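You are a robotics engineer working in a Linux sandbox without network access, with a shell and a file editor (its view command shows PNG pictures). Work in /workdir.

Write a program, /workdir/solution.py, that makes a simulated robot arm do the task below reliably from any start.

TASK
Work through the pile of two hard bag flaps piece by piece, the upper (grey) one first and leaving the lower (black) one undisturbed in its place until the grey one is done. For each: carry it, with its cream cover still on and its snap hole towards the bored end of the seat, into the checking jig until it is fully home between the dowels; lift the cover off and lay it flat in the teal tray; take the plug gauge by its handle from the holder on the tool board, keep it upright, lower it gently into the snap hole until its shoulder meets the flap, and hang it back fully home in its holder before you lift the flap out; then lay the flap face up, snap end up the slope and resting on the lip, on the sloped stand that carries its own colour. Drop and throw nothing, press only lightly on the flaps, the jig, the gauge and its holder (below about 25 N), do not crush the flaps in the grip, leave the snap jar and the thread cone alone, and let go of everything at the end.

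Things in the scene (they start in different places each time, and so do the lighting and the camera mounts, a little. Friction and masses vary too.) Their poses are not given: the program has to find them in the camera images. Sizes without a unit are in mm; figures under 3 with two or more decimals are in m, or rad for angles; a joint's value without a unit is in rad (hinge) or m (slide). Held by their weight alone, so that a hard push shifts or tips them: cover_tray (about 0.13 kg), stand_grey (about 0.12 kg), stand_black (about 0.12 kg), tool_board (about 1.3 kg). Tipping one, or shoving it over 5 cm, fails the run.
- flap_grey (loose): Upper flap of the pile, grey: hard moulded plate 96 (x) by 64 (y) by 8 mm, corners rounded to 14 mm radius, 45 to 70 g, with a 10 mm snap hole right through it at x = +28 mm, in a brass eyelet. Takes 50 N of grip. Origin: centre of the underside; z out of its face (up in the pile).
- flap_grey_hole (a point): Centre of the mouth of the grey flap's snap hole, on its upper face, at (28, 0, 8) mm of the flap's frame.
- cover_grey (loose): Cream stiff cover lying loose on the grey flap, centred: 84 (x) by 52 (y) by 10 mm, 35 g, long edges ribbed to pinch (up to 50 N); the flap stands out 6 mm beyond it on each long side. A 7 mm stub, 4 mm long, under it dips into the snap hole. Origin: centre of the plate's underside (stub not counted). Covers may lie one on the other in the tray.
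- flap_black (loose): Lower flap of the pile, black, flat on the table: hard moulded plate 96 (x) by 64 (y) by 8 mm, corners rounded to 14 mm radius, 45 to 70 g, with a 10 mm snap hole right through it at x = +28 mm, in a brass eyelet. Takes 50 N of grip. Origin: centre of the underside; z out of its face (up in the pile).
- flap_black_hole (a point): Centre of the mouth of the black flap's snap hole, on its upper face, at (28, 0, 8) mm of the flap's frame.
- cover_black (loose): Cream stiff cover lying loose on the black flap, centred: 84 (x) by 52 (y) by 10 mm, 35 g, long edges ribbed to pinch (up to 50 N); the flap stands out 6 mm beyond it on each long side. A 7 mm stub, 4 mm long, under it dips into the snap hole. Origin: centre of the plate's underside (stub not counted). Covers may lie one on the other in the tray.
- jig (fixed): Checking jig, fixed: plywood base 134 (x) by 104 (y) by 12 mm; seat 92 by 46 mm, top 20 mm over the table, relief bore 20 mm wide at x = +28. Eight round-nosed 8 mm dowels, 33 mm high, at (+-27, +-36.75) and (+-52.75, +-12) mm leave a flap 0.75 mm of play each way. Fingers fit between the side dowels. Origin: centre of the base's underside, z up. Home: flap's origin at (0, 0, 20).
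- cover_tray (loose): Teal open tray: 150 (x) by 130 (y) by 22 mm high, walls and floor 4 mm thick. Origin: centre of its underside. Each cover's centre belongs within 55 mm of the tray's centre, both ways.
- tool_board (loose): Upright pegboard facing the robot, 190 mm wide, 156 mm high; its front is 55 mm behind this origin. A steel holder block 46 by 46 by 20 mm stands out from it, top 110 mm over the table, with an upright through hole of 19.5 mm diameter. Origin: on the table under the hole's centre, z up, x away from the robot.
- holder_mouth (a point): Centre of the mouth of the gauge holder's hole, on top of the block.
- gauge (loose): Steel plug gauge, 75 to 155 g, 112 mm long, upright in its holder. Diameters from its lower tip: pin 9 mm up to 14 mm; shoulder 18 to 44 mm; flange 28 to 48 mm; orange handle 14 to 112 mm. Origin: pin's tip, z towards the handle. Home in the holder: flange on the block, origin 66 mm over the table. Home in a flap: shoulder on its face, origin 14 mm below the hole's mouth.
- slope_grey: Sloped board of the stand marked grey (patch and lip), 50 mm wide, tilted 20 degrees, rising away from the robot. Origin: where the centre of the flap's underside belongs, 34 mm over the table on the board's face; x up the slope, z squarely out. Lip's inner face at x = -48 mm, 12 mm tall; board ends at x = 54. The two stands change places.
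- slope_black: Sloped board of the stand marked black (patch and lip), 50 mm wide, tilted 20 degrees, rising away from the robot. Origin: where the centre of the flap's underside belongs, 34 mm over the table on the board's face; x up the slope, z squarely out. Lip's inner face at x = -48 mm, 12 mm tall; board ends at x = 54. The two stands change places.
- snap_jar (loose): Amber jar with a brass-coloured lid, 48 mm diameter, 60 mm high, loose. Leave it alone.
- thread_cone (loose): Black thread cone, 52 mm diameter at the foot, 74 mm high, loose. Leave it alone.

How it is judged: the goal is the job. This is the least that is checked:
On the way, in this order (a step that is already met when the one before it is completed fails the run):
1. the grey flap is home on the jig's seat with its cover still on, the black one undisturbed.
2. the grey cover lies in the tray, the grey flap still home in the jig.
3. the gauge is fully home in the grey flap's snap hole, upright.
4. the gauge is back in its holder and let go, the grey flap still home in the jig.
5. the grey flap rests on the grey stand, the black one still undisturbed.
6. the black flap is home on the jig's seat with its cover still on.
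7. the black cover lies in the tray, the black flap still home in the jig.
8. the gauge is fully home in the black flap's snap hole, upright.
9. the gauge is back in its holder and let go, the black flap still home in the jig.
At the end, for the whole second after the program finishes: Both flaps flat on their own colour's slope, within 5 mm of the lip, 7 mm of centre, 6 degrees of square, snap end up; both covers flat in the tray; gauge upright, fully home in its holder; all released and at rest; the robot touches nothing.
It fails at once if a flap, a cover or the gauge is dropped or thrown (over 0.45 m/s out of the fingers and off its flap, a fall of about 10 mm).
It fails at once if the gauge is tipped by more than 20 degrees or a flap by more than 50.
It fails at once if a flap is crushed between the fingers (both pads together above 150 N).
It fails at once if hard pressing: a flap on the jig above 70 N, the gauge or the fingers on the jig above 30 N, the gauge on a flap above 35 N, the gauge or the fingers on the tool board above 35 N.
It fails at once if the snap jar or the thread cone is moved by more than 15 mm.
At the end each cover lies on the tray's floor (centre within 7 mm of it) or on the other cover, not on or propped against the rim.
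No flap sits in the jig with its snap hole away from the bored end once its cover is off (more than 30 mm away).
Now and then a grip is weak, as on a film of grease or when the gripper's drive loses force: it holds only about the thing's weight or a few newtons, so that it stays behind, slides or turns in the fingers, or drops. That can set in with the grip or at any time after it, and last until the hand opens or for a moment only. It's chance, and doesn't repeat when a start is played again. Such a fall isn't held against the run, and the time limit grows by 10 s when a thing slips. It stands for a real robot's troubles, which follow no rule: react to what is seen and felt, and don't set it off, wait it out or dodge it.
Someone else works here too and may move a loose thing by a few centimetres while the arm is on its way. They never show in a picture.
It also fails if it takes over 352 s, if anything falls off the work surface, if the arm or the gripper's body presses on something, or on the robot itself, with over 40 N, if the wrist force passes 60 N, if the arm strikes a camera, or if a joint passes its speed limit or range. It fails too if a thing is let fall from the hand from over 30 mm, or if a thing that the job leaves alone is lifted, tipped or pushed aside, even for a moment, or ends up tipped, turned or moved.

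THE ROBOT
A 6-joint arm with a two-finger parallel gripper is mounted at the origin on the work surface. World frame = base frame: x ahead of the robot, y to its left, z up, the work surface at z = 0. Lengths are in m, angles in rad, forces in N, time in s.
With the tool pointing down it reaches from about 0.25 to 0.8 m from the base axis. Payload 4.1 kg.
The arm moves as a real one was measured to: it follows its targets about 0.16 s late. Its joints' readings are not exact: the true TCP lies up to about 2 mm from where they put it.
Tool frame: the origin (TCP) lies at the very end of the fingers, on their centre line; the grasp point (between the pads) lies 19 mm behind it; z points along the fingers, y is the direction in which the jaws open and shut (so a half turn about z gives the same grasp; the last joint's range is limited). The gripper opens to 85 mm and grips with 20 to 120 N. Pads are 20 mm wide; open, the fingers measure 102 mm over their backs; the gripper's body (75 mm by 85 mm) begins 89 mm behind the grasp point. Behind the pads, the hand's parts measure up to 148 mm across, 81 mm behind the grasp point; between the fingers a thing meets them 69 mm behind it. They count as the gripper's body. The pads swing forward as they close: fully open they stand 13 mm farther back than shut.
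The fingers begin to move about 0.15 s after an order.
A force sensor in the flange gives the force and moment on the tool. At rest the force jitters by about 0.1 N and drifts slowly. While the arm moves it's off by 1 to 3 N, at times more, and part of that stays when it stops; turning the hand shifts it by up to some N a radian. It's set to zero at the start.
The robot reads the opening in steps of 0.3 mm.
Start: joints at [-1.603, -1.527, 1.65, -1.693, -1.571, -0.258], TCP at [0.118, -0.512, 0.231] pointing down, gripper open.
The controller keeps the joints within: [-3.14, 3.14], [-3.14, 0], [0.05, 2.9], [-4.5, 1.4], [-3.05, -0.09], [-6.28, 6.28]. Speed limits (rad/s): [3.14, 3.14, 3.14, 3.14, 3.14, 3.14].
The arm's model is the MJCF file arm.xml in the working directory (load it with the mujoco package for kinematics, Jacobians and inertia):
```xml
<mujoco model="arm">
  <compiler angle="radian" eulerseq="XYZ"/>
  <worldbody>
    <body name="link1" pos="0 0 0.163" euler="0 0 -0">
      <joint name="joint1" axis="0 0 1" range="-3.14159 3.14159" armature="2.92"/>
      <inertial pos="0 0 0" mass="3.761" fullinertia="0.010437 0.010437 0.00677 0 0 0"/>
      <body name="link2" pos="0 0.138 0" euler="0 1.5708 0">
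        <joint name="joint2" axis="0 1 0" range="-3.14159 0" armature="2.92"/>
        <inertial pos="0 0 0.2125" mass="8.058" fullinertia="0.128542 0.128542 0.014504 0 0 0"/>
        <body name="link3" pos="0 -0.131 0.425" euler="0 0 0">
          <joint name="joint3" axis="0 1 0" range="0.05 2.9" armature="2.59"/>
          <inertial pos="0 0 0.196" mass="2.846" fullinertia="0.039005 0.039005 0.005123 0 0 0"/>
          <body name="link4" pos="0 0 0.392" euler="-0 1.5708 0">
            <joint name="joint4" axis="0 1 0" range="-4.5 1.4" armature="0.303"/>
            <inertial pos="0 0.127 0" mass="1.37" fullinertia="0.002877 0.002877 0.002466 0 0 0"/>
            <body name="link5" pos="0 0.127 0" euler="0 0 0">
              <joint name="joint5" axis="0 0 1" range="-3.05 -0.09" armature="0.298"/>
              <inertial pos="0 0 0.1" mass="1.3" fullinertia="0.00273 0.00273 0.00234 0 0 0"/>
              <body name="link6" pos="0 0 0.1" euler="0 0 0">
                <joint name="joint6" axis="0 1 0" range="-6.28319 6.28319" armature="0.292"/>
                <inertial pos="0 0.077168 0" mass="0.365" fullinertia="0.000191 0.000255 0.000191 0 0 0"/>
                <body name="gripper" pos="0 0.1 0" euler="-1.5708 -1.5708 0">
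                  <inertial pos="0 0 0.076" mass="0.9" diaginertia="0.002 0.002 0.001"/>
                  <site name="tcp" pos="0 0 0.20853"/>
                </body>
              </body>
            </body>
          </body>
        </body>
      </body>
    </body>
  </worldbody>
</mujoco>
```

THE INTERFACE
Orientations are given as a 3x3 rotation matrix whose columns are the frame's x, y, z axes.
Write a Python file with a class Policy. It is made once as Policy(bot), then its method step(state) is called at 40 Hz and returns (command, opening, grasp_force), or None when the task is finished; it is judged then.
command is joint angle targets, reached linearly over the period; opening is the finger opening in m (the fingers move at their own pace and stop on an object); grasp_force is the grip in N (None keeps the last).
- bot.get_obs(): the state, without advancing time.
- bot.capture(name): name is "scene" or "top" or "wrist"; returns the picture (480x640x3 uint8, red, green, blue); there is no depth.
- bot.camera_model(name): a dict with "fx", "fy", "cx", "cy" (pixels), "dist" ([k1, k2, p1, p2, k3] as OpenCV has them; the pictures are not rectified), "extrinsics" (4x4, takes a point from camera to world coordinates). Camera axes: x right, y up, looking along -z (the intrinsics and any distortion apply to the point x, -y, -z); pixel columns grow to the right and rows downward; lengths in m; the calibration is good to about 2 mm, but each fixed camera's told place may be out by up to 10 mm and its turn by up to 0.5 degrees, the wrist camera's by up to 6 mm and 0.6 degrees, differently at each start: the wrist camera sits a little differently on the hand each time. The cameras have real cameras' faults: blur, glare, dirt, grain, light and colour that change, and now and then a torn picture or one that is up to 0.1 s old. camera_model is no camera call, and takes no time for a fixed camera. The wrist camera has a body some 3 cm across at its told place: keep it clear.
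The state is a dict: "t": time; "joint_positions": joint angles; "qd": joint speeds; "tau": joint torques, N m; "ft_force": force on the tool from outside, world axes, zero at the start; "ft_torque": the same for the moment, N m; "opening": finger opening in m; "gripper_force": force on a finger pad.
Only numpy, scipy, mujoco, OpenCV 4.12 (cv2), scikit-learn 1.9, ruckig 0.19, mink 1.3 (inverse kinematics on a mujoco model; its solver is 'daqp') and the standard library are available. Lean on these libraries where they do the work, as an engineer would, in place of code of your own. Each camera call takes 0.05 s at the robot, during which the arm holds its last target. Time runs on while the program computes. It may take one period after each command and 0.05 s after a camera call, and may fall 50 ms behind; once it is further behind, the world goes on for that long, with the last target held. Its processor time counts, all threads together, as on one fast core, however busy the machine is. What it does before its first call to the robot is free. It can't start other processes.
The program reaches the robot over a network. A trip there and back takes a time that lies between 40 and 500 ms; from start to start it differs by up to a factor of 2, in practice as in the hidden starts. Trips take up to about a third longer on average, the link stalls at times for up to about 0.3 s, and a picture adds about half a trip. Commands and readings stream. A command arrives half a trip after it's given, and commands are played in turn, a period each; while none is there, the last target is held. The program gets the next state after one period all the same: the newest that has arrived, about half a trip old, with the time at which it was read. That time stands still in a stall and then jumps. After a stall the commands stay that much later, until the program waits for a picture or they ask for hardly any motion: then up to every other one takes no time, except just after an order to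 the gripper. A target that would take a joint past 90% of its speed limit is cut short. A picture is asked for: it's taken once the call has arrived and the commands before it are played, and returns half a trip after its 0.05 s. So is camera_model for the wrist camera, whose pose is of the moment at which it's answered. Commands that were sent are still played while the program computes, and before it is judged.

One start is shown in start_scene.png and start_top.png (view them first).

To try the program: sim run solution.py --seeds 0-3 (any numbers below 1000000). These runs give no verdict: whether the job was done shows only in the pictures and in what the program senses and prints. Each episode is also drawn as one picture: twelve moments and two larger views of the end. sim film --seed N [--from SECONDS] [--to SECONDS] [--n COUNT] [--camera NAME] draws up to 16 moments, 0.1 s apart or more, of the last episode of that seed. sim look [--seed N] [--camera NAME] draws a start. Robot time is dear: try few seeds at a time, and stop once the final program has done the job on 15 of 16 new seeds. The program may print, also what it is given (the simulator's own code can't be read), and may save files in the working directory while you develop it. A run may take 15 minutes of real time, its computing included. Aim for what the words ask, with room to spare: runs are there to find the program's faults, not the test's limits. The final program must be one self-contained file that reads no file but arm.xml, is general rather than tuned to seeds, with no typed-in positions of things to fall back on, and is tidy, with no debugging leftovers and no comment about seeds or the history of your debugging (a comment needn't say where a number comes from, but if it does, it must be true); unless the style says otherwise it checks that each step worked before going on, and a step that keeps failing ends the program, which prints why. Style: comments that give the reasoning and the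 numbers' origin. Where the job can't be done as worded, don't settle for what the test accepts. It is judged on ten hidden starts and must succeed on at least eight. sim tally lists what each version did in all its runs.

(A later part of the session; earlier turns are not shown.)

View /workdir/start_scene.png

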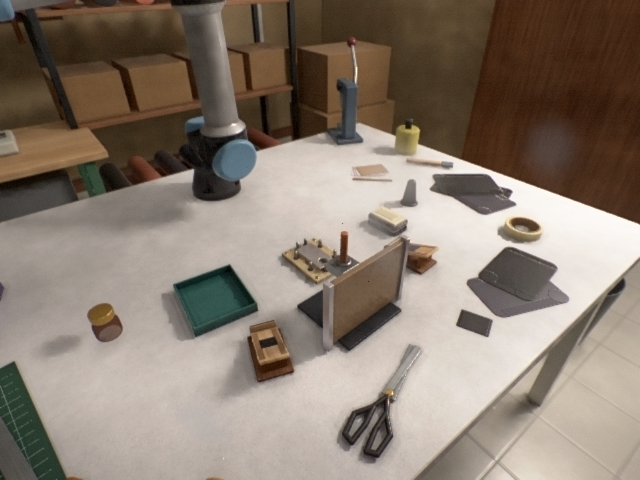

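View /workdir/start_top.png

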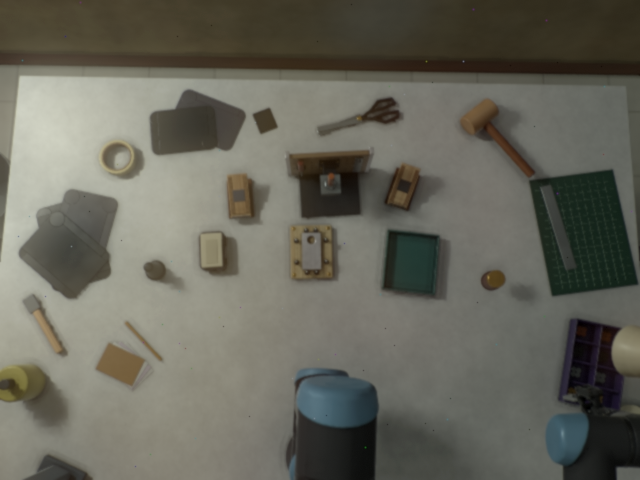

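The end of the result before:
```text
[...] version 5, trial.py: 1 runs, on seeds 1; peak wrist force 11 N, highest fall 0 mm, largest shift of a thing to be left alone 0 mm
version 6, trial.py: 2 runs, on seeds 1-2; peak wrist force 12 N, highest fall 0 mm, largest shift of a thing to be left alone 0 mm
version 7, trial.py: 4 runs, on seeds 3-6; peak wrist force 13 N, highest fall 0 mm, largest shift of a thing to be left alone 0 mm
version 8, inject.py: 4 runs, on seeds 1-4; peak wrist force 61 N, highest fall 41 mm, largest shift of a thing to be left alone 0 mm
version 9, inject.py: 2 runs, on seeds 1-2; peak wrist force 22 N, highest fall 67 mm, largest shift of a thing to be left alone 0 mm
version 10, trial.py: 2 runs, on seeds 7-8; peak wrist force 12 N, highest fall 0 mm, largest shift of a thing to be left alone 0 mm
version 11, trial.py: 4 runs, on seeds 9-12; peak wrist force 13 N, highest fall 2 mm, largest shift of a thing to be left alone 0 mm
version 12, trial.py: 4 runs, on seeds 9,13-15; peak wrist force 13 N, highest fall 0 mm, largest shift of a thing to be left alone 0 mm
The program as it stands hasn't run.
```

```bash
cd /workdir && sed -n 420,840p solution.py
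```

```bash
cd /workdir && sed -n 840,1225p solution.py
```

```text
        fitting = weight(kind, -gx[..., 0] * c - gy[..., 0] * s, -red_x * c - red_y * s)
        value = np.minimum(agreement * strength * fitting, 1).astype(np.float32)
        value = cv2.blur(cv2.dilate(value, np.ones((2, 2))), (2, 2), anchor=(0, 0))
        return value - 0.5 * cv2.blur(value, (11, 11))  # texture fits anything: discount it

    scores = np.zeros((len(stamps), width, width), np.float32)
    for score, (_, cells, outward, kinds) in zip(scores, stamps):
        for (x, y), direction, kind in zip(cells + half, outward, kinds):
            score += response(direction, kind)[y:y + width, x:x + width]
        score /= len(cells)
    poses = []
    for _ in range(count):
        k, y, x = np.unravel_index(scores.argmax(), scores.shape)
        poses.append(pose((x - span) * cell, (y - span) * cell) @ stamps[k][0])
        scores[:, max(y - 3, 0):y + 4, max(x - 3, 0):x + 4] = -1
    return poses


def best(results):
    """The (pose, score) pair that scores highest."""
    return max(results, key=lambda result: result[1])


def find(shape, T, view, spread, reach=60 * MM, turn=25 * DEG):
    """Search round T, refine the likeliest poses and keep the one that fits best."""
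    return best(fit(shape, guess, [view], spread) for guess in candidates(shape, T, view, reach, turn))


def shortlist(shape, guesses, view, count):
    """The guessed poses whose edges best meet steps in the picture."""
    def support(T):
        size = view.edges(shape, T, 2)[3]
        return np.minimum(size, 2).sum() / max(len(size), 16)

    return sorted(guesses, key=support)[-count:]


def overview(shape, view, taken=()):
    """Rough pose of a thing from the top camera, anywhere within reach ahead of the robot but
    not on the poses `taken`: its coloured faces are drawn at each turn and correlated with a
    map of the table. Returns the pose and the correlation."""
    def detail(rgb):
        # Broad changes of brightness are mostly shadow and glare.
        tone = cv2.transform(rgb, TONE)
        return tone - cv2.GaussianBlur(tone, (0, 0), 3) * np.float32([0.85, 0.2, 0.2])

    cell, corner, size = 3 * MM, np.array([0.2, -0.66]), (220, 440)
    plan = view.plan(view.rgb, corner, shape.level, cell, size)
    plan = detail(plan / np.median(plan, (0, 1)))
    places = corner + cell * np.dstack(np.meshgrid(*map(np.arange, size)))
    free = norm(places, axis=2) < 0.8
    for T in taken:
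        free &= norm(places - T[:2, 3], axis=2) > 85 * MM
    middle, found = places.mean((0, 1)), []
    for yaw in np.arange(-35, 36, 7) * DEG:
        faces = [(view.cast(apply(pose(*middle, 0, yaw), corners), shape.level) - middle) / cell
                 for corners, _ in shape.faces]
        half = np.abs(np.vstack(faces)).max(0).astype(int) + 4
        stamp = np.full((*(2 * half[::-1] + 1), 3), 200, np.uint8)
        for corners, (_, colour) in zip(faces, shape.faces):
            cv2.fillConvexPoly(stamp, np.round((corners + half) * 16).astype(np.int32),
                               [200 * c for c in colour], shift=4)
        stamp = detail(cv2.GaussianBlur(stamp.astype(np.float32), (0, 0), 0.9))
        score = cv2.matchTemplate(plan, stamp, cv2.TM_CCOEFF_NORMED)
        score = np.pad(score, half[::-1, None]) * free
        found.append((pose(*places.reshape(-1, 2)[score.argmax()], 0, yaw), score.max()))
    return best(found)


# ---------------------------------------------------------------- the arm

PERIOD = 1 / 40
OPEN = 85 * MM
GRIP = 30.0  # N: many times any thing's weight, and well under the 50 N that flaps and covers take
TOUCH = 3.0  # N: above what the force reading wanders by during a slow move

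# Speed and acceleration. Carrying is mild enough for a loose cover to stay put on its flap.
FREE, CARRY, DRAW, CLOSE = (0.4, 1.5), (0.25, 0.8), (0.08, 0.5), (0.05, 0.4)

# How far the command may run ahead of the last reading while feeling for contact. The arm was
# measured to press about 30 N per mm, so this bounds the force however late the readings come.
GENTLE, BRISK = 0.55 * MM, 0.9 * MM

# The hand's frame is the tool's turned over: z up and x towards the wrist camera,
# so that a hand holding a thing squarely has the thing's own axes.
TURN_OVER = np.diag([1.0, -1, -1, 1])


class Setback(Exception):
    """A step did not work; the message says why."""


class Arm:
    """Motion, fingers and wrist camera. Methods that take time are generators, which yield
    once per period after setting `command` and `opening`."""

    def __init__(self, bot):
        model = mujoco.MjModel.from_xml_path("arm.xml")
        self.solver, self.reader = mink.Configuration(model), mink.Configuration(model)
        self.task = mink.FrameTask("tcp", "site", position_cost=1.0, orientation_cost=0.3)
        self.limits = [mink.ConfigurationLimit(model)]
        self.bot, self.state = bot, bot.get_obs()
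        self.command, self.opening = np.array(self.state["joint_positions"]), OPEN
        self.solver.update(self.command)
        self.target = self.hand()
        self.camera = bot.camera_model("wrist")
        self.mount = inv(self.hand()) @ self.camera["extrinsics"]

    def hand(self):
        """The hand's pose by the last joint readings."""
        self.reader.update(np.array(self.state["joint_positions"]))
        return self.reader.get_transform_frame_to_world("tcp", "site").as_matrix() @ TURN_OVER

    def aim(self, hand):
        self.task.set_target(mink.SE3.from_matrix(hand @ TURN_OVER))
        for _ in range(2):
            velocity = mink.solve_ik(self.solver, [self.task], 1.0, "daqp", 1e-9, limits=self.limits)
            self.solver.integrate_inplace(velocity, 1.0)
        self.target, self.command = hand, self.solver.q

    def move(self, goal, pace):
        """A straight, jerk-limited move."""
        def coordinates(T):
            yaw, pitch, roll = Rotation.from_matrix(T[:3, :3]).as_euler("ZYX")
            # Yaw is kept within one fixed turn, so the last joint never winds up.
            return [*T[:3, 3], (yaw + 0.75 * np.pi) % (2 * np.pi) - 0.75 * np.pi, pitch, roll]

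        scale = np.array([1, 1, 1, 4.5, 3, 3])  # rad per metre of the pace
        plan, path = ruckig.InputParameter(6), ruckig.Trajectory(6)
        plan.current_position, plan.target_position = coordinates(self.target), coordinates(goal)
        plan.max_velocity, plan.max_acceleration = scale * pace[0], scale * pace[1]
        plan.max_jerk = scale * pace[1] * 8
        plan.synchronization = ruckig.Synchronization.Phase
        ruckig.Ruckig(6).calculate(plan, path)
        for t in np.arange(PERIOD, path.duration + PERIOD, PERIOD):
            c = path.at_time(min(t, path.duration))[0]
            self.aim(pose(*c[:5]) @ nudge([0, 0, 0, c[5], 0, 0]))
            yield

    def wait(self, done, seconds):
        """Until `done()` has held for three new readings, or the time is up."""
        last, count = self.state["t"], 0
        deadline = last + seconds
        while count < 3 and last < deadline:
            yield
            if self.state["t"] > last:
                last, count = self.state["t"], count + 1 if done() else 0

    def settle(self):
        yield from self.wait(lambda: np.abs(self.state["joint_positions"] - self.command).max() < 2e-4, 1.2)

    def feel(self, goal, lead):
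        """Creep straight to `goal`, unless something resists first; returns whether it did."""
        start = self.target
        way = goal[:3, 3] - start[:3, 3]
        length = norm(way)
        way = way / max(length, 1e-9)
        sent, forces, last_advance = 0.0, [], self.state["t"]
        while True:
            reached = (self.hand()[:3, 3] - start[:3, 3]) @ way
            forces.append(np.array(self.state["ft_force"]))
            rise = (np.median(forces[-40:], axis=0) - forces[-1]) @ way
            # The sensor's zero wanders, so contact is a rise over the last second, a large change
            # in any direction, or an arm that has stopped following.
            if (rise > TOUCH or norm(forces[-1] - forces[0]) > 3 * TOUCH
                    or self.state["t"] > last_advance + 2):
                self.aim(pose(*way * (reached - 0.1 * MM)) @ start)
                yield from self.settle()
                return True
            if reached > length - 0.1 * MM:
                return False
            further = min(length, sent + 3 * lead * PERIOD, reached + lead)
            if further > sent + 0.01 * MM:
                sent, last_advance = further, self.state["t"]
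                self.aim(pose(*way * sent) @ start)
            yield

    def open(self, opening):
        self.opening = opening
        yield from self.wait(lambda: abs(self.state["opening"] - opening) < 1 * MM, 2.0)

    def firm(self):
        return self.state["gripper_force"] > GRIP / 2

    def close_on(self, width):
        """Returns whether the fingers stopped, with a firm grip, on something that wide. They are
        sent only a little further, so that if a flap slips out they do not snatch its cover."""
        def gripping():
            # Loaded at their tips the fingers give, and read about 2 mm less than the width.
            return -4 * MM < self.state["opening"] - width < 2 * MM and self.firm()

        # Slowly at the end: snapping shut, the swinging tips would knock the thing downwards.
        for gap in np.arange(3, -5, -0.5):
            self.opening = width + gap * MM
            yield
        self.opening = width - 9 * MM
        yield from self.wait(gripping, 2.0)
        return gripping()

    def look(self):
        yield from self.settle()
        rgb = self.bot.capture("wrist")
        self.state = self.bot.get_obs()
        hand = self.hand()
        return View(rgb, self.camera, hand, self.mount, [(fingers(self.state["opening"]), hand)])


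# ---------------------------------------------------------------- the job

def spread(x, y, z, roll, pitch, yaw):
    """How far a pose may be off, from mm and degrees."""
    return np.array([x * MM, y * MM, z * MM, roll * DEG, pitch * DEG, yaw * DEG])


FLAT = spread(5, 5, 0, 0, 0, 5)
ANYHOW = spread(10, 10, 10, 10, 10, 10)
IN_FINGERS = spread(0.1, 0.2, 2, 0, 1, 0.2)  # flat pads let a thing slide down and turn about y
AMPLY = np.diag([1.06, 1.06, 1, 1])  # enlarges a blocker, so that its own outline is masked too
SEEN = 0.55  # share of a shape's edge points that must fit for it to count as seen
TRIES = 5
# Where to aim in turn (mm) if a thing catches on its way in. The pads centre it in y, so x comes first.
AIMS = ((0, 0), (0.7, 0), (-0.7, 0), (1.4, 0), (-1.4, 0), (0, 0.7), (0, -0.7))


class Item:
    """A thing to pick up. In mm: its `width` across the pads, the height `tips` over its origin
    that the fingertips go down to, and the `highest` at which they still get enough of it."""

    def __init__(self, name, shape, where, width, tips, highest):
        self.name, self.shape, self.pose = name, shape, where
        self.width, self.tips, self.highest = width * MM, tips * MM, highest * MM
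        self.top = shape.point[:, 2].max()
        self.freedom = np.array([1, 1, 1, 1, 1, shape is not GAUGE])  # a round thing has no yaw to fit
        self.cover = ON_FLAP if shape is COVERED_FLAP else None  # pose of the cover riding on it
        self.slid = False  # has moved in the fingers since it was taken, or may have
        self.strayed = False  # fell or was misplaced, so it may lie anyhow
        self.balked = 0  # how often the fingers found no room beside it
        self.unclear = 0  # how often it could not be made out just after being taken

    @property
    def doubt(self):
        """How many mm its height may be off while it is held. One picture tells depth poorly."""
        return 7.0 if self.slid else 2.0


def lies_at(where, home, distance, angle):
    miss = offset(home, where)
    return norm(miss[:3]) < distance * MM and norm(miss[3:]) < angle * DEG


def blackness(view, stand):
    """Against the wood round it, the grey patch has as much blue but less red (about 0); the
    black one has less of both (about 0.45). Glare and the light's strength cancel in the ratio."""
    def colour(outline):
        return view.colour(apply(stand @ SLOPE, np.c_[outline, np.zeros(len(outline))] * MM))

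    lack = colour(np.r_[disc(14, 32), disc(14, -30)]) - colour(disc(10))
    return lack[2] / max(lack[0], 1.0)


def held_pose(item, expected, view):
    """Where a held item is in a picture, and the share of its edges that fit there. Unless it has
    clearly shifted, that is `expected` itself, which is known better than one picture can tell."""
    hand = (inv(expected) @ view.carrier)[:3, 3]
    tips = hand[2] + setback(item.width)
    # It turns about the middle of where the pads (38 mm long) touch it.
    pivot = pose(hand[0], 0, tips + 19 * MM if item.shape is GAUGE else 4 * MM)

    def refine(T, freedom):
        return fit(item.shape, T, [view], freedom * item.freedom, (4, 2), pivot)

    def shifted(T):
        # Three pixels are a slide of about 2 mm.
        now, before = (view.project(apply(where, item.shape.point)) for where in (T, expected))
        return norm(now - before, axis=1).max() > 3

    found, share = refine(expected, IN_FINGERS)
    if share > 0.72 and not shifted(found):
        return expected, share
    unmoved = refine(expected, IN_FINGERS / 50)[1] if shifted(found) else share
    # The gauge hangs below the pads and hardly turns; a plate is balanced between them.
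    notch = (1.5 if item.shape is GAUGE else 4) * DEG
    slid = [expected @ pose(z=slide) for slide in np.arange(tips - item.top, 6 * MM, 2 * MM)]
    about = expected @ pivot
    turned = [about @ pose(pitch=n * notch) @ inv(about) @ T for T in slid for n in range(-5, 6) if n]
    results = [refine(T, IN_FINGERS * [0.5, 1, 1, 1, 0, 1]) for T in shortlist(item.shape, slid, view, 3)]
    for T in [found] + shortlist(item.shape, turned, view, 3):
        T, share = refine(T, IN_FINGERS * [4, 1, 1, 1, 2, 1])
        results.append((T, share - 0.04 - 0.03 * abs(offset(expected, T)[4]) / notch))  # a turn has to earn its place
    found, share = best(results)
    if not shifted(found):
        return expected, max(share, unmoved)
    return (found, share) if share > max(unmoved, 0.5) + 0.13 else (expected, unmoved)


class Job:
    """The steps are generators. Each checks its result and raises Setback if it fell short,
    and can be started again from whatever state that left."""

    def __init__(self, bot):
        self.bot, self.arm = bot, Arm(bot)
        self.held = self.grip = None  # the item in the fingers, and its pose in the hand's frame
        self.jig = self.tray = self.board = self.pile = self.stands = None
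        self.stowed = None  # the first cover's pose in the tray's frame

    def run(self):
        yield from self.attempt("find everything", self.survey)
        yield from self.attempt("calibrate on the jig", self.calibrate)
        # Held deep, the gauge can slide 48 mm before it is lost, and its flange still shows.
        gauge = Item("gauge", GAUGE, self.board @ IN_HOLDER, width=14, tips=64, highest=80)
        for colour, level in (("grey", 18 * MM), ("black", 0.0)):
            flap = Item(f"{colour} flap", COVERED_FLAP, raised(self.pile, level), width=64, tips=-3.5, highest=5.5)
            yield from self.attempt(f"seat the {flap.name}", self.seat, flap)
            cover = Item(f"{colour} cover", COVER, flap.pose @ flap.cover, width=52, tips=1.5, highest=7)
            yield from self.attempt(f"stow the {cover.name}", self.stow, cover)
            flap = Item(flap.name, FLAP, flap.pose, width=64, tips=-3.5, highest=5.5)
            yield from self.attempt(f"gauge the {flap.name}", self.plug, gauge, flap)
            yield from self.attempt("hang up the gauge", self.hang, gauge, flap)
            yield from self.attempt(f"lay out the {flap.name}", self.lay_out, flap, colour)
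        yield from self.arm.settle()

    def attempt(self, title, step, *args):
        """Run a step until it works, watching the fingers for the loss of what they hold."""
        for _ in range(TRIES):
            try:
                for _ in step(*args):
                    yield
                    if self.held and self.arm.state["opening"] < self.held.width - 6 * MM:
                        item = self.held
                        item.pose, item.strayed = self.arm.hand() @ self.grip, True
                        yield from self.let_go(item)
                        raise Setback(f"the {item.name} slipped out of the fingers")
                print(f"{self.arm.state['t']:5.1f} s  {title}: done")
                return
            except Setback as setback:
                print(f"{self.arm.state['t']:5.1f} s  {title}: {setback}")
        raise Setback(f"could not {title} in {TRIES} tries")

    # ------------------------------------------------------------ getting about and seeing

    def travel(self, goal):
        """Up, across and down, and round the front of the gauge holder if it is in the way."""
        start, pace = self.arm.target, CARRY if self.held else FREE
        height = max(start[2, 3], goal[2, 3])
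        if apart(start, goal) > 15 * MM:
            height = max(height, self.jig[2, 3] + 36 * MM)  # the dowels are 33 mm high
        stops = [start]
        # The holder's half width of 23 mm, the hand's of 74 mm, and a margin.
        lane, middle, berth = self.board[0, 3] - 110 * MM, self.board[1, 3], 120 * MM
        for end, other in ((start, goal), (goal, start)):
            side = np.sign(end[1, 3] - middle)
            if height < 170 * MM and end[0, 3] > lane and side * (other[1, 3] - middle) < berth < abs(end[1, 3] - middle):
                stops.append(pose(lane, middle + side * berth, 0, yaw_of(end)))
        for stop in stops + [goal]:
            yield from self.arm.move(at_height(stop, height), pace)
        yield from self.arm.move(goal, pace)

    def look(self):
        """Take a wrist picture, and follow in it any slip of what is held."""
        item = self.held
        for _ in range(3):  # a picture may be torn
            view = yield from self.arm.look()
            view.blockers += [(DOWELS, self.jig), (HOLDER, self.board)]
            if not item:
                return view
            expected = view.carrier @ self.grip
            found, share = held_pose(item, expected, view)
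            if share > SEEN:
                if found is not expected:
                    self.grip, item.slid = inv(view.carrier) @ found, True
                    print(f"{self.arm.state['t']:5.1f} s  the {item.name} has shifted in the fingers")
                break
        else:
            item.slid = True
        view.blockers.append((item.shape, view.carrier @ self.grip @ AMPLY))
        return view

    def spot(self, name, shape, where, vantage):
        """Find a thing near `where`, with the hand at `where @ vantage`; follow it if it was moved."""
        for _ in range(4):
            yield from self.travel(where @ vantage)
            view = yield from self.look()
            found, share = find(shape, where, view, FLAT)
            if share < SEEN:
                vantage = raised(vantage, 25 * MM)  # a wider view, with glare and shadows elsewhere
            elif apart(found, where) > 12 * MM:
                where = found
            else:
                return found, view
        raise Setback(f"cannot see the {name}")

    def recheck(self, name, shape, where):
        """A last look before placing something, in case its place has been moved meanwhile."""
        for _ in range(2):
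            view = yield from self.look()
            found, share = fit(shape, where, [view], FLAT / 10)
            rival = find(shape, where, view, FLAT, 40 * MM, 10 * DEG)[1]
            if share > max(SEEN, rival - 0.1) and lies_at(found, where, 2, 2):
                return
        raise Setback(f"the {name} is no longer where it was")

    def locate(self, item, earlier=()):
        """Measure an item with the open fingers just over it, where the arm's own errors drop out."""
        self.arm.opening = OPEN
        yield from self.travel(item.pose @ pose(z=item.top + 10 * MM - setback(OPEN)))
        yield from self.arm.open(OPEN)
        for _ in range(3):
            view = yield from self.look()
            found, share = fit(item.shape, item.pose, [view], FLAT * item.freedom)
            if share < 0.7 and item.shape is not GAUGE:
                found, share = best([(found, share), find(item.shape, item.pose, view, FLAT, 8 * MM, 15 * DEG)])
            if share > SEEN:
                item.pose = fit(item.shape, found, [view, *earlier], FLAT * item.freedom, (2,))[0]
                return
        item.strayed = True
        raise Setback(f"the {item.name} is not where it should be")

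    def search(self, item):
        """Find a strayed flap or cover, which may lie tilted on anything, from two viewpoints."""
        self.arm.opening = OPEN
        near = at_height(levelled(item.pose), self.jig[2, 3])
```

```text
        near = at_height(levelled(item.pose), self.jig[2, 3])
        # Close to the tool board the hand has to stay above the gauge.
        height = (190 if apart(near, self.board) < 110 * MM else 100) * MM
        yield from self.travel(near @ pose(-40 * MM, 0, height))
        first = yield from self.look()
        # A fall shifts a cover on its flap, so find the cover first, and then the flap under it.
        shape = COVER if item.cover is not None else item.shape
        leans = ((2, 0, 0), (12, 0, 0), (26, 0, 0), (18, 15, 0), (18, -15, 0), (22, 32, 0), (22, -32, 0),
                 (18, 0, 18), (28, 0, -18))  # height, roll, pitch
        guesses = [fit(shape, T, [first], ANYHOW, (8, 5, 3, 2)) for z, roll, pitch in leans
                   for T in candidates(shape, near @ nudge(spread(0, 0, z, roll, pitch, 0)),
                                       first, 100 * MM, 50 * DEG, 3)]
        other_cover = self.pile @ ON_FLAP if self.stowed is None else self.tray @ self.stowed
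        found, share = best((T, share * (not lies_at(T, other_cover, 9, 10))) for T, share in guesses)
        if share < SEEN:
            raise Setback(f"cannot find where the {item.name} went")
        yield from self.travel(at_height(levelled(found), height) @ pose(10 * MM, 0, -15 * MM))
        views = [first, (yield from self.look())]

        def refine(shape, T):
            # Lying plainly on the table, the tray's floor or the seat is likelier than a slight lean.
            rests = [at_height(levelled(T), self.jig[2, 3] + z * MM) @ (ON_STUB if shape is COVER else np.eye(4))
                     for z in (0, 4, 20)]
            lying = best(fit(shape, rest, views, FLAT) for rest in rests)
            leaning = fit(shape, T, views, ANYHOW, (8, 5, 3, 2))
            T, share = lying if lying[1] > leaning[1] - 0.05 else leaning
            if share < SEEN + 0.1:  # with all six coordinates free, chance fits more
                raise Setback(f"cannot make out how the {item.name} lies")
            return levelled(T) if tilt_of(T) < 2 * DEG else T

        found = refine(shape, found)
        if item.cover is not None:
            cover = found
            under = [cover @ inv(ON_FLAP), cover @ inv(ON_FLAP @ ON_STUB)]  # stub in the hole, or out of it
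            for view in views:
                view.blockers.append((COVER, cover @ AMPLY))
            found = refine(FLAP, best(find(FLAP, T, first, FLAT, 12 * MM, 15 * DEG) for T in under)[0])
            item.cover = inv(found) @ cover
            if abs(item.cover[1, 3]) > 8 * MM:  # the closing fingers push a lesser overhang back
                raise Setback(f"the cover has come off the {item.name}")
            item.shape = Shape(14).add(FLAP).add(COVER, item.cover)
        item.pose = found

    # ------------------------------------------------------------ handling

    def take(self, item):
        """Grip a located item, lift it 5 mm and check that it came along."""
        arm = self.arm
        opening = item.width + (8 if item.strayed else 12) * MM
        swing = setback(opening) - setback(item.width)  # the tips go down by this much as they close
        spot = item.pose @ pose((0, 10, -10)[item.balked % 3] * MM)
        # Keep the lowest corner of a fingertip clear of the table.
        dip = abs(spot[2, 0]) * 10 * MM + abs(spot[2, 1]) * (item.width / 2 + 4 * MM)
        tips = np.clip(self.jig[2, 3] + 1.5 * MM + dip - spot[2, 3], item.tips, item.highest)
        goal = spot @ pose(z=tips - setback(item.width))
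        arm.opening = opening
        if item.strayed:
            yield from self.travel(spot @ pose(z=item.top + 20 * MM))
            yield from arm.move(spot @ pose(z=item.top + 4 * MM - setback(opening)), CLOSE)
            yield from arm.settle()
            if (yield from arm.feel(goal @ pose(z=-swing), BRISK)):
                goal = arm.target @ pose(z=swing + 0.5 * MM)
                if (inv(spot) @ goal)[2, 3] + setback(item.width) > item.highest + 0.5 * MM:
                    item.balked += 1
                    yield from self.let_go(item)
                    raise Setback(f"no room for the fingers beside the {item.name}")
        yield from arm.move(goal, CLOSE)
        yield from arm.settle()
        if (yield from arm.close_on(item.width)):
            grip = inv(goal) @ item.pose
            self.held, self.grip, item.slid = item, grip, False
            yield from arm.move(arm.target @ pose(z=5 * MM), CLOSE)
            yield from self.look()
            # A picture that shows nothing either way is worth one fresh grip, but not more.
            unclear = item.slid and self.grip is grip
            item.unclear += unclear
            if arm.firm() and (not item.slid or unclear and item.unclear > 1):
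                if item.strayed:
                    yield from arm.move(raised(arm.target, 35 * MM), CLOSE)
                item.strayed = False
                return
            if self.height_over(item.pose) > 1:  # else it never left its place
                yield from arm.feel(goal, BRISK)
        yield from self.let_go(item)
        raise Setback(f"the grip on the {item.name} did not hold")

    def hand_for(self, where, above=0.0):
        """The hand's pose that puts the held item `above` mm over `where`, along that pose's z."""
        return where @ pose(z=above * MM) @ inv(self.grip)

    def height_over(self, where):
        """How many mm the held item is over `where`."""
        return offset(where, self.arm.hand() @ self.grip)[2] / MM

    def lower(self, home, mouth, lead):
        """Lower the held item to `home` by feel. `mouth` is the height in mm at which it could
        catch on an edge, and `lead` the care taken there. Returns whether it met a firm stop;
        in a weak grip it slides up the pads instead."""
        arm, item = self.arm, self.held
        for x, y in AIMS:
            aim = home @ pose(x * MM, y * MM)
            yield from arm.move(self.hand_for(aim, mouth + item.doubt), DRAW)
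            yield from arm.settle()
            stopped = yield from arm.feel(self.hand_for(aim, max(mouth - item.doubt, 2)), lead)
            if not stopped and self.height_over(home) > 15:
                # The long run down the holder is free, if the gauge is still where it was in the fingers.
                yield from self.look()
                if not item.slid:
                    yield from arm.move(self.hand_for(aim, 7), CLOSE)
                    yield from arm.settle()
            stopped = stopped or (yield from arm.feel(self.hand_for(aim, 2), BRISK))
            stopped = stopped or (yield from arm.feel(self.hand_for(aim, -3), GENTLE))
            if self.height_over(home) < 7.5:  # every edge to catch on is at least 9 mm above home
                return stopped
            yield from self.look()
            yield from arm.move(self.hand_for(aim, mouth + item.doubt), CLOSE)
        raise Setback(f"the {item.name} keeps catching on its way in")

    def let_go(self, item):
        """Open by only 2 mm a side, as there may be no more room, and draw the fingers clear."""
        self.held = None
        yield from self.arm.open(item.width + 4 * MM)
        yield from self.arm.move(self.arm.target @ pose(z=item.top - item.tips + 8 * MM), CARRY)
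        yield from self.arm.settle()
        self.arm.opening = OPEN

    def leave(self, item, home, distance, angle):
        """Let go of an item and check that it lies within so many mm and degrees of `home`."""
        item.pose, item.strayed = home, True
        yield from self.let_go(item)
        yield from self.arm.open(OPEN)
        for _ in range(3):
            view = yield from self.look()
            found, share = fit(item.shape, home, [view], FLAT * item.freedom)
            if share > SEEN and lies_at(found, home, distance, angle):
                item.pose, item.strayed = found, False
                return
        raise Setback(f"the {item.name} does not lie where it was put")

    # ------------------------------------------------------------ the steps

    def survey(self):
        model = self.bot.camera_model("top")
        view = View(self.bot.capture("top"), model, np.array(model["extrinsics"]), np.eye(4))
        poses = []
        for name, shape in (("tray", TRAY), ("tool board", BOARD), ("jig", JIG), ("stands", STAND),
                            ("second stand", STAND), ("pile", PILE)):
            where, score = overview(shape, view, poses)
            if score < 0.45:
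                raise Setback(f"cannot see the {name}")
            poses.append(where)
            yield
        self.tray, self.board, self.jig, *stands, self.pile = poses
        grey, black = sorted(stands, key=lambda T: blackness(view, T))
        if blackness(view, black) - blackness(view, grey) < 0.08:
            raise Setback("cannot tell the stands' colours apart")
        self.stands = {"grey": grey, "black": black}

    def calibrate(self):
        """Find the jig and the wrist camera's true mount together. Opposite turns of the hand show
        the camera's offset, two heights its tilt, and a sideways shift its roll. Touching the seat
        gives the table's height as the arm reckons it."""
        arm, jig, views, sightings = self.arm, self.jig, [], []
        arm.opening = OPEN
        for turn, back, side, height in ((-90, 25, 0, 130), (-90, 20, 0, 55), (90, 20, 0, 55),
                                         (0, 30, 65, 90), (0, 30, -40, 90), (0, 0, 0, 45)):
            goal = jig @ pose(yaw=turn * DEG) @ pose(-back * MM, side * MM, height * MM)
            yield from arm.move(goal, FREE) if views else self.travel(goal)
            for _ in range(3):
                view = yield from arm.look()
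                found, share = find(JIG, jig, view, spread(10, 10, 5, 0.5, 0.5, 5), 40 * MM, 15 * DEG)
                if share > SEEN:
                    break
            else:
                raise Setback("cannot see the jig")
            views.append(view)
            sightings.append(inv(view.carrier @ view.mount) @ found)
            jig = at_height(levelled(found), 0)

        def disagreement(x):
            # One picture tells depth and tilt less well than position, so they weigh less.
            return np.concatenate([offset(jig @ nudge(x[:6]), view.carrier @ arm.mount @ nudge(x[6:]) @ seen)
                                   * [1, 1, 0.3, 0.02, 0.02, 0.05] for view, seen in zip(views, sightings)]
                                  + [x[2:5], 0.03 * x[6:]])

        x = least_squares(disagreement, np.zeros(12)).x
        jig = at_height(levelled(jig @ nudge(x[:6])), 0)
        arm.opening = 0.0
        yield from arm.move(jig @ SEAT @ pose(z=2.8 * MM), CLOSE)  # the arm may be 2 mm out
        yield from arm.open(0.0)
        yield from arm.settle()
        touched = yield from arm.feel(jig @ SEAT @ pose(z=-3.5 * MM), GENTLE)
        jig = at_height(jig, arm.hand()[2, 3] - SEAT[2, 3])
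        yield from arm.move(raised(arm.target, 58 * MM), FREE)
        arm.opening = OPEN
        if not touched:
            raise Setback("the fingertips did not meet the seat")
        for view in views:
            view.mount = arm.mount @ nudge(x[6:])
        jig, share = fit(JIG, jig, views, spread(5, 5, 0, 0.3, 0.3, 3), (5, 3, 2, 2),
                         mount_spread=spread(5, 5, 5, 0.5, 0.5, 0.5))
        if share < SEEN:
            raise Setback("the pictures of the jig disagree")
        arm.mount = views[0].mount
        jig = levelled(jig @ SEAT) @ inv(SEAT)
        # The top camera is out by about the same everywhere.
        shift = pose(*jig[:3, 3] - self.jig[:3, 3])
        self.jig, self.tray, self.board, self.pile = jig, shift @ self.tray, shift @ self.board, shift @ self.pile
        self.stands = {colour: shift @ T for colour, T in self.stands.items()}

    def seat(self, flap):
        """Carry a covered flap from the pile into the jig."""
        home = self.jig @ SEAT
        if not self.held:
            if flap.strayed:
                yield from self.search(flap)
                if lies_at(flap.pose, home, 2, 2.5):
                    flap.pose = at_height(flap.pose, home[2, 3])
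                    return
            else:
                # With the hand 50 mm short of a thing the camera is almost straight above it,
                # where an error in height does not shift it.
                flap.pose, view = yield from self.spot(flap.name, flap.shape, flap.pose, pose(-50 * MM, 0, 60 * MM))
                # The cover hides the snap hole, but its panel is set off towards the other end.
                turned = flap.pose @ pose(yaw=np.pi)
                shares = [fit(PANEL, T @ ON_FLAP, [view], FLAT / 50, (2,))[1] for T in (flap.pose, turned)]
                if shares[1] > shares[0] + 0.2:
                    flap.pose = turned
                self.pile = at_height(flap.pose, self.jig[2, 3])
                yield from self.locate(flap, [view])
            yield from self.take(flap)
        yield from self.travel(self.hand_for(home, 26))  # clears the dowels even if it slides to the tips
        yield from self.look()
        yield from self.lower(home, 13, BRISK)
        yield from self.leave(flap, home, 2, 2.5)

    def place_in_tray(self, view):
        """Where the held cover should lie. Crosswise, two covers leave three gaps of 12.7 mm along
        the tray, enough for a finger."""
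        x = 32.3 * MM
        if self.stowed is not None:
            found, share = find(COVER, self.tray @ self.stowed, view, FLAT, 35 * MM, 15 * DEG)
            if share > SEEN:
                self.stowed = inv(self.tray) @ found
            side = -np.sign(self.stowed[0, 3])
            begins = (side * apply(self.stowed, COVER.point)[:, 0]).max()
            if 71 * MM - begins < 75 * MM:
                # No room beside it: on top then, with the stub hanging over its end if that fits in.
                on_top = self.stowed @ pose(20 * MM, 0, 10 * MM)
                if (np.abs(apply(on_top, COVER.point)[:, :2]) > [69 * MM, 59 * MM]).any():
                    on_top = self.stowed @ pose(0, 0, 10 * MM, np.pi) @ ON_STUB
                return self.tray @ on_top
            x = side * (71 * MM + begins) / 2
        return self.tray @ pose(x, 0, 4 * MM, -90 * DEG) @ ON_STUB

    def stow(self, cover):
        """Lift the cover off the flap and lay it in the tray."""
        if not self.held:
            yield from self.search(cover) if cover.strayed else self.locate(cover)
            x, y, z = (inv(self.tray) @ cover.pose)[:3, 3] / MM
            if max(abs(x), abs(y)) > 47 or z > 8.5 or tilt_of(cover.pose) > 6 * DEG:  # else it fell in flat
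                yield from self.take(cover)
        if self.held:
            self.tray, view = yield from self.spot("tray", TRAY, self.tray, pose(0, 15 * MM, 60 * MM, -90 * DEG))
            home = self.place_in_tray(view)
            yield from self.travel(self.hand_for(home, 28))
            yield from self.recheck("tray", TRAY, self.tray)
            yield from self.lower(home, 13.5, BRISK)  # from where the fingertips pass the rim
            yield from self.leave(cover, home, 8, 8)
        if self.stowed is None:
            self.stowed = inv(self.tray) @ cover.pose

    def in_flap(self, flap):
        """The gauge's home in a flap. It keeps the tool board's yaw, so the hand need not turn."""
        return pose(*(flap.pose @ HOLE @ pose(z=-14 * MM))[:3, 3], yaw_of(self.board))

    def hanging(self, gauge, flap):
        """Whether the gauge was last left in its holder. The only other place where it can stand is the flap."""
        return apart(gauge.pose, self.board) < apart(gauge.pose, self.in_flap(flap))

    def locate_gauge(self, gauge, flap):
        if gauge.strayed and min(apart(gauge.pose, T) for T in (self.board, self.in_flap(flap))) > 60 * MM:
            raise Setback("the gauge has fallen where it cannot stand")
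        gauge.strayed, views = False, []
        if self.hanging(gauge, flap):
            self.board, view = yield from self.spot("tool board", BOARD_WITH_GAUGE, self.board,
                                                    pose(-55 * MM, 0, 180 * MM))
            gauge.pose, views = self.board @ IN_HOLDER, [view]
        else:
            gauge.pose = self.in_flap(flap)
        yield from self.locate(gauge, views)

    def draw_gauge(self, gauge):
        """Lift the gauge until its pin is 10 mm above the holder, and see that it is before moving across."""
        clear = at_height(gauge.pose, self.board[2, 3] + 120 * MM)
        for _ in range(TRIES):
            yield from self.arm.move(raised(self.arm.target, -self.height_over(clear) * MM), DRAW)
            yield from self.look()
            if self.height_over(clear) > -1:
                return

    def plug(self, gauge, flap):
        """Lower the gauge into the snap hole until its shoulder meets the flap."""
        if not self.held:
            if self.hanging(gauge, flap):
                # The flap has more play in the jig than the pin has in the hole, so measure the hole itself.
                flap.pose, view = yield from self.spot(flap.name, FLAP, flap.pose, pose(-40 * MM, 0, 45 * MM))
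                hole, share = fit(EYELET, flap.pose @ HOLE, [view], spread(0.3, 0.3, 0, 0, 0, 0), (2,))
                if share < SEEN or apart(hole, self.jig @ HOLE) > 2.5 * MM:
                    raise Setback("the snap hole is not over the seat's bore")
                flap.pose = hole @ inv(HOLE)
            yield from self.locate_gauge(gauge, flap)
            yield from self.take(gauge)
            yield from self.draw_gauge(gauge)
        home = self.in_flap(flap)
        yield from self.travel(self.hand_for(home, 50))  # high enough for any slide on the way to do no harm
        yield from self.look()
        firm = yield from self.lower(home, 14, GENTLE)
        yield from self.look()
        gauge.pose = home
        if gauge.slid or not firm or not self.arm.firm() or self.height_over(home) > 1:
            # The grip has given way, so the arm's position does not prove the gauge home. It stands
            # safely on its shoulder: let go and look, and it gets a fresh grip for the way back.
            yield from self.leave(gauge, home, 2, 3)

    def hang(self, gauge, flap):
        """Put the gauge back in its holder."""
        if not self.held:
            yield from self.locate_gauge(gauge, flap)
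            if self.hanging(gauge, flap):
                return
            yield from self.take(gauge)
        yield from self.arm.move(raised(self.arm.target, 16 * MM), DRAW)
        vantage = self.hand_for(pose(-50 * MM, 0, 120 * MM))
        board, view = yield from self.spot("tool board", BOARD, self.board, vantage)
        # The foot gives the yaw; the block alone, being level with the hole, gives the position best.
        self.board = fit(HOLDER, board, [view], spread(2, 2, 0, 0, 0, 0), (6, 3, 2))[0]
        home = self.board @ IN_HOLDER
        yield from self.travel(self.hand_for(home, 54))
        yield from self.recheck("tool board", BOARD, self.board)
        yield from self.lower(home, 30, GENTLE)  # the pin has 5 mm to spare; it is the shoulder that can catch
        yield from self.leave(gauge, home, 1.5, 3)

    def lay_out(self, flap, colour):
        """Lift the flap out of the jig and lay it on its stand, against the lip."""
        arm = self.arm
        if not self.held:
            yield from self.search(flap) if flap.strayed else self.locate(flap)
            if not lies_at(flap.pose, self.stands[colour] @ SLOPE, 3, 3):
                yield from self.take(flap)
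                yield from arm.move(raised(arm.target, 14 * MM), DRAW)
        if self.held:
            # The flap hides what is under it, so look from the side that is away from the tool board.
            aside = 85 if self.stands[colour][1, 3] > self.board[1, 3] else -70
            stand, view = yield from self.spot(f"{colour} stand", STAND, self.stands[colour],
                                               pose(-35 * MM, aside * MM, 75 * MM))
            self.stands[colour], home = stand, stand @ SLOPE
            yield from self.travel(self.hand_for(home @ pose(-40 * MM), 30))
            yield from self.recheck(f"{colour} stand", STAND, stand)
            # Come down 3 mm up the slope, to pass the lip, and only then draw back against it.
            yield from arm.move(self.hand_for(home @ pose(3 * MM), 22), CARRY)
            yield from self.look()
            yield from arm.move(self.hand_for(home @ pose(3 * MM), 3 + flap.doubt), CLOSE)
            yield from self.lower(home, 0.5, GENTLE)
            yield from self.leave(flap, home, 3, 3)
        yield from arm.move(at_height(arm.target, 85 * MM), FREE)


class Policy:
    def __init__(self, bot):
        job = Job(bot)
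        self.arm, self.script = job.arm, job.run()

    def step(self, state):
        self.arm.state = state
        try:
            next(self.script)
        except StopIteration:
            return None
        except Setback as setback:
            print(f"Stopped: {setback}")
            return None
        return self.arm.command, self.arm.opening, GRIP
```

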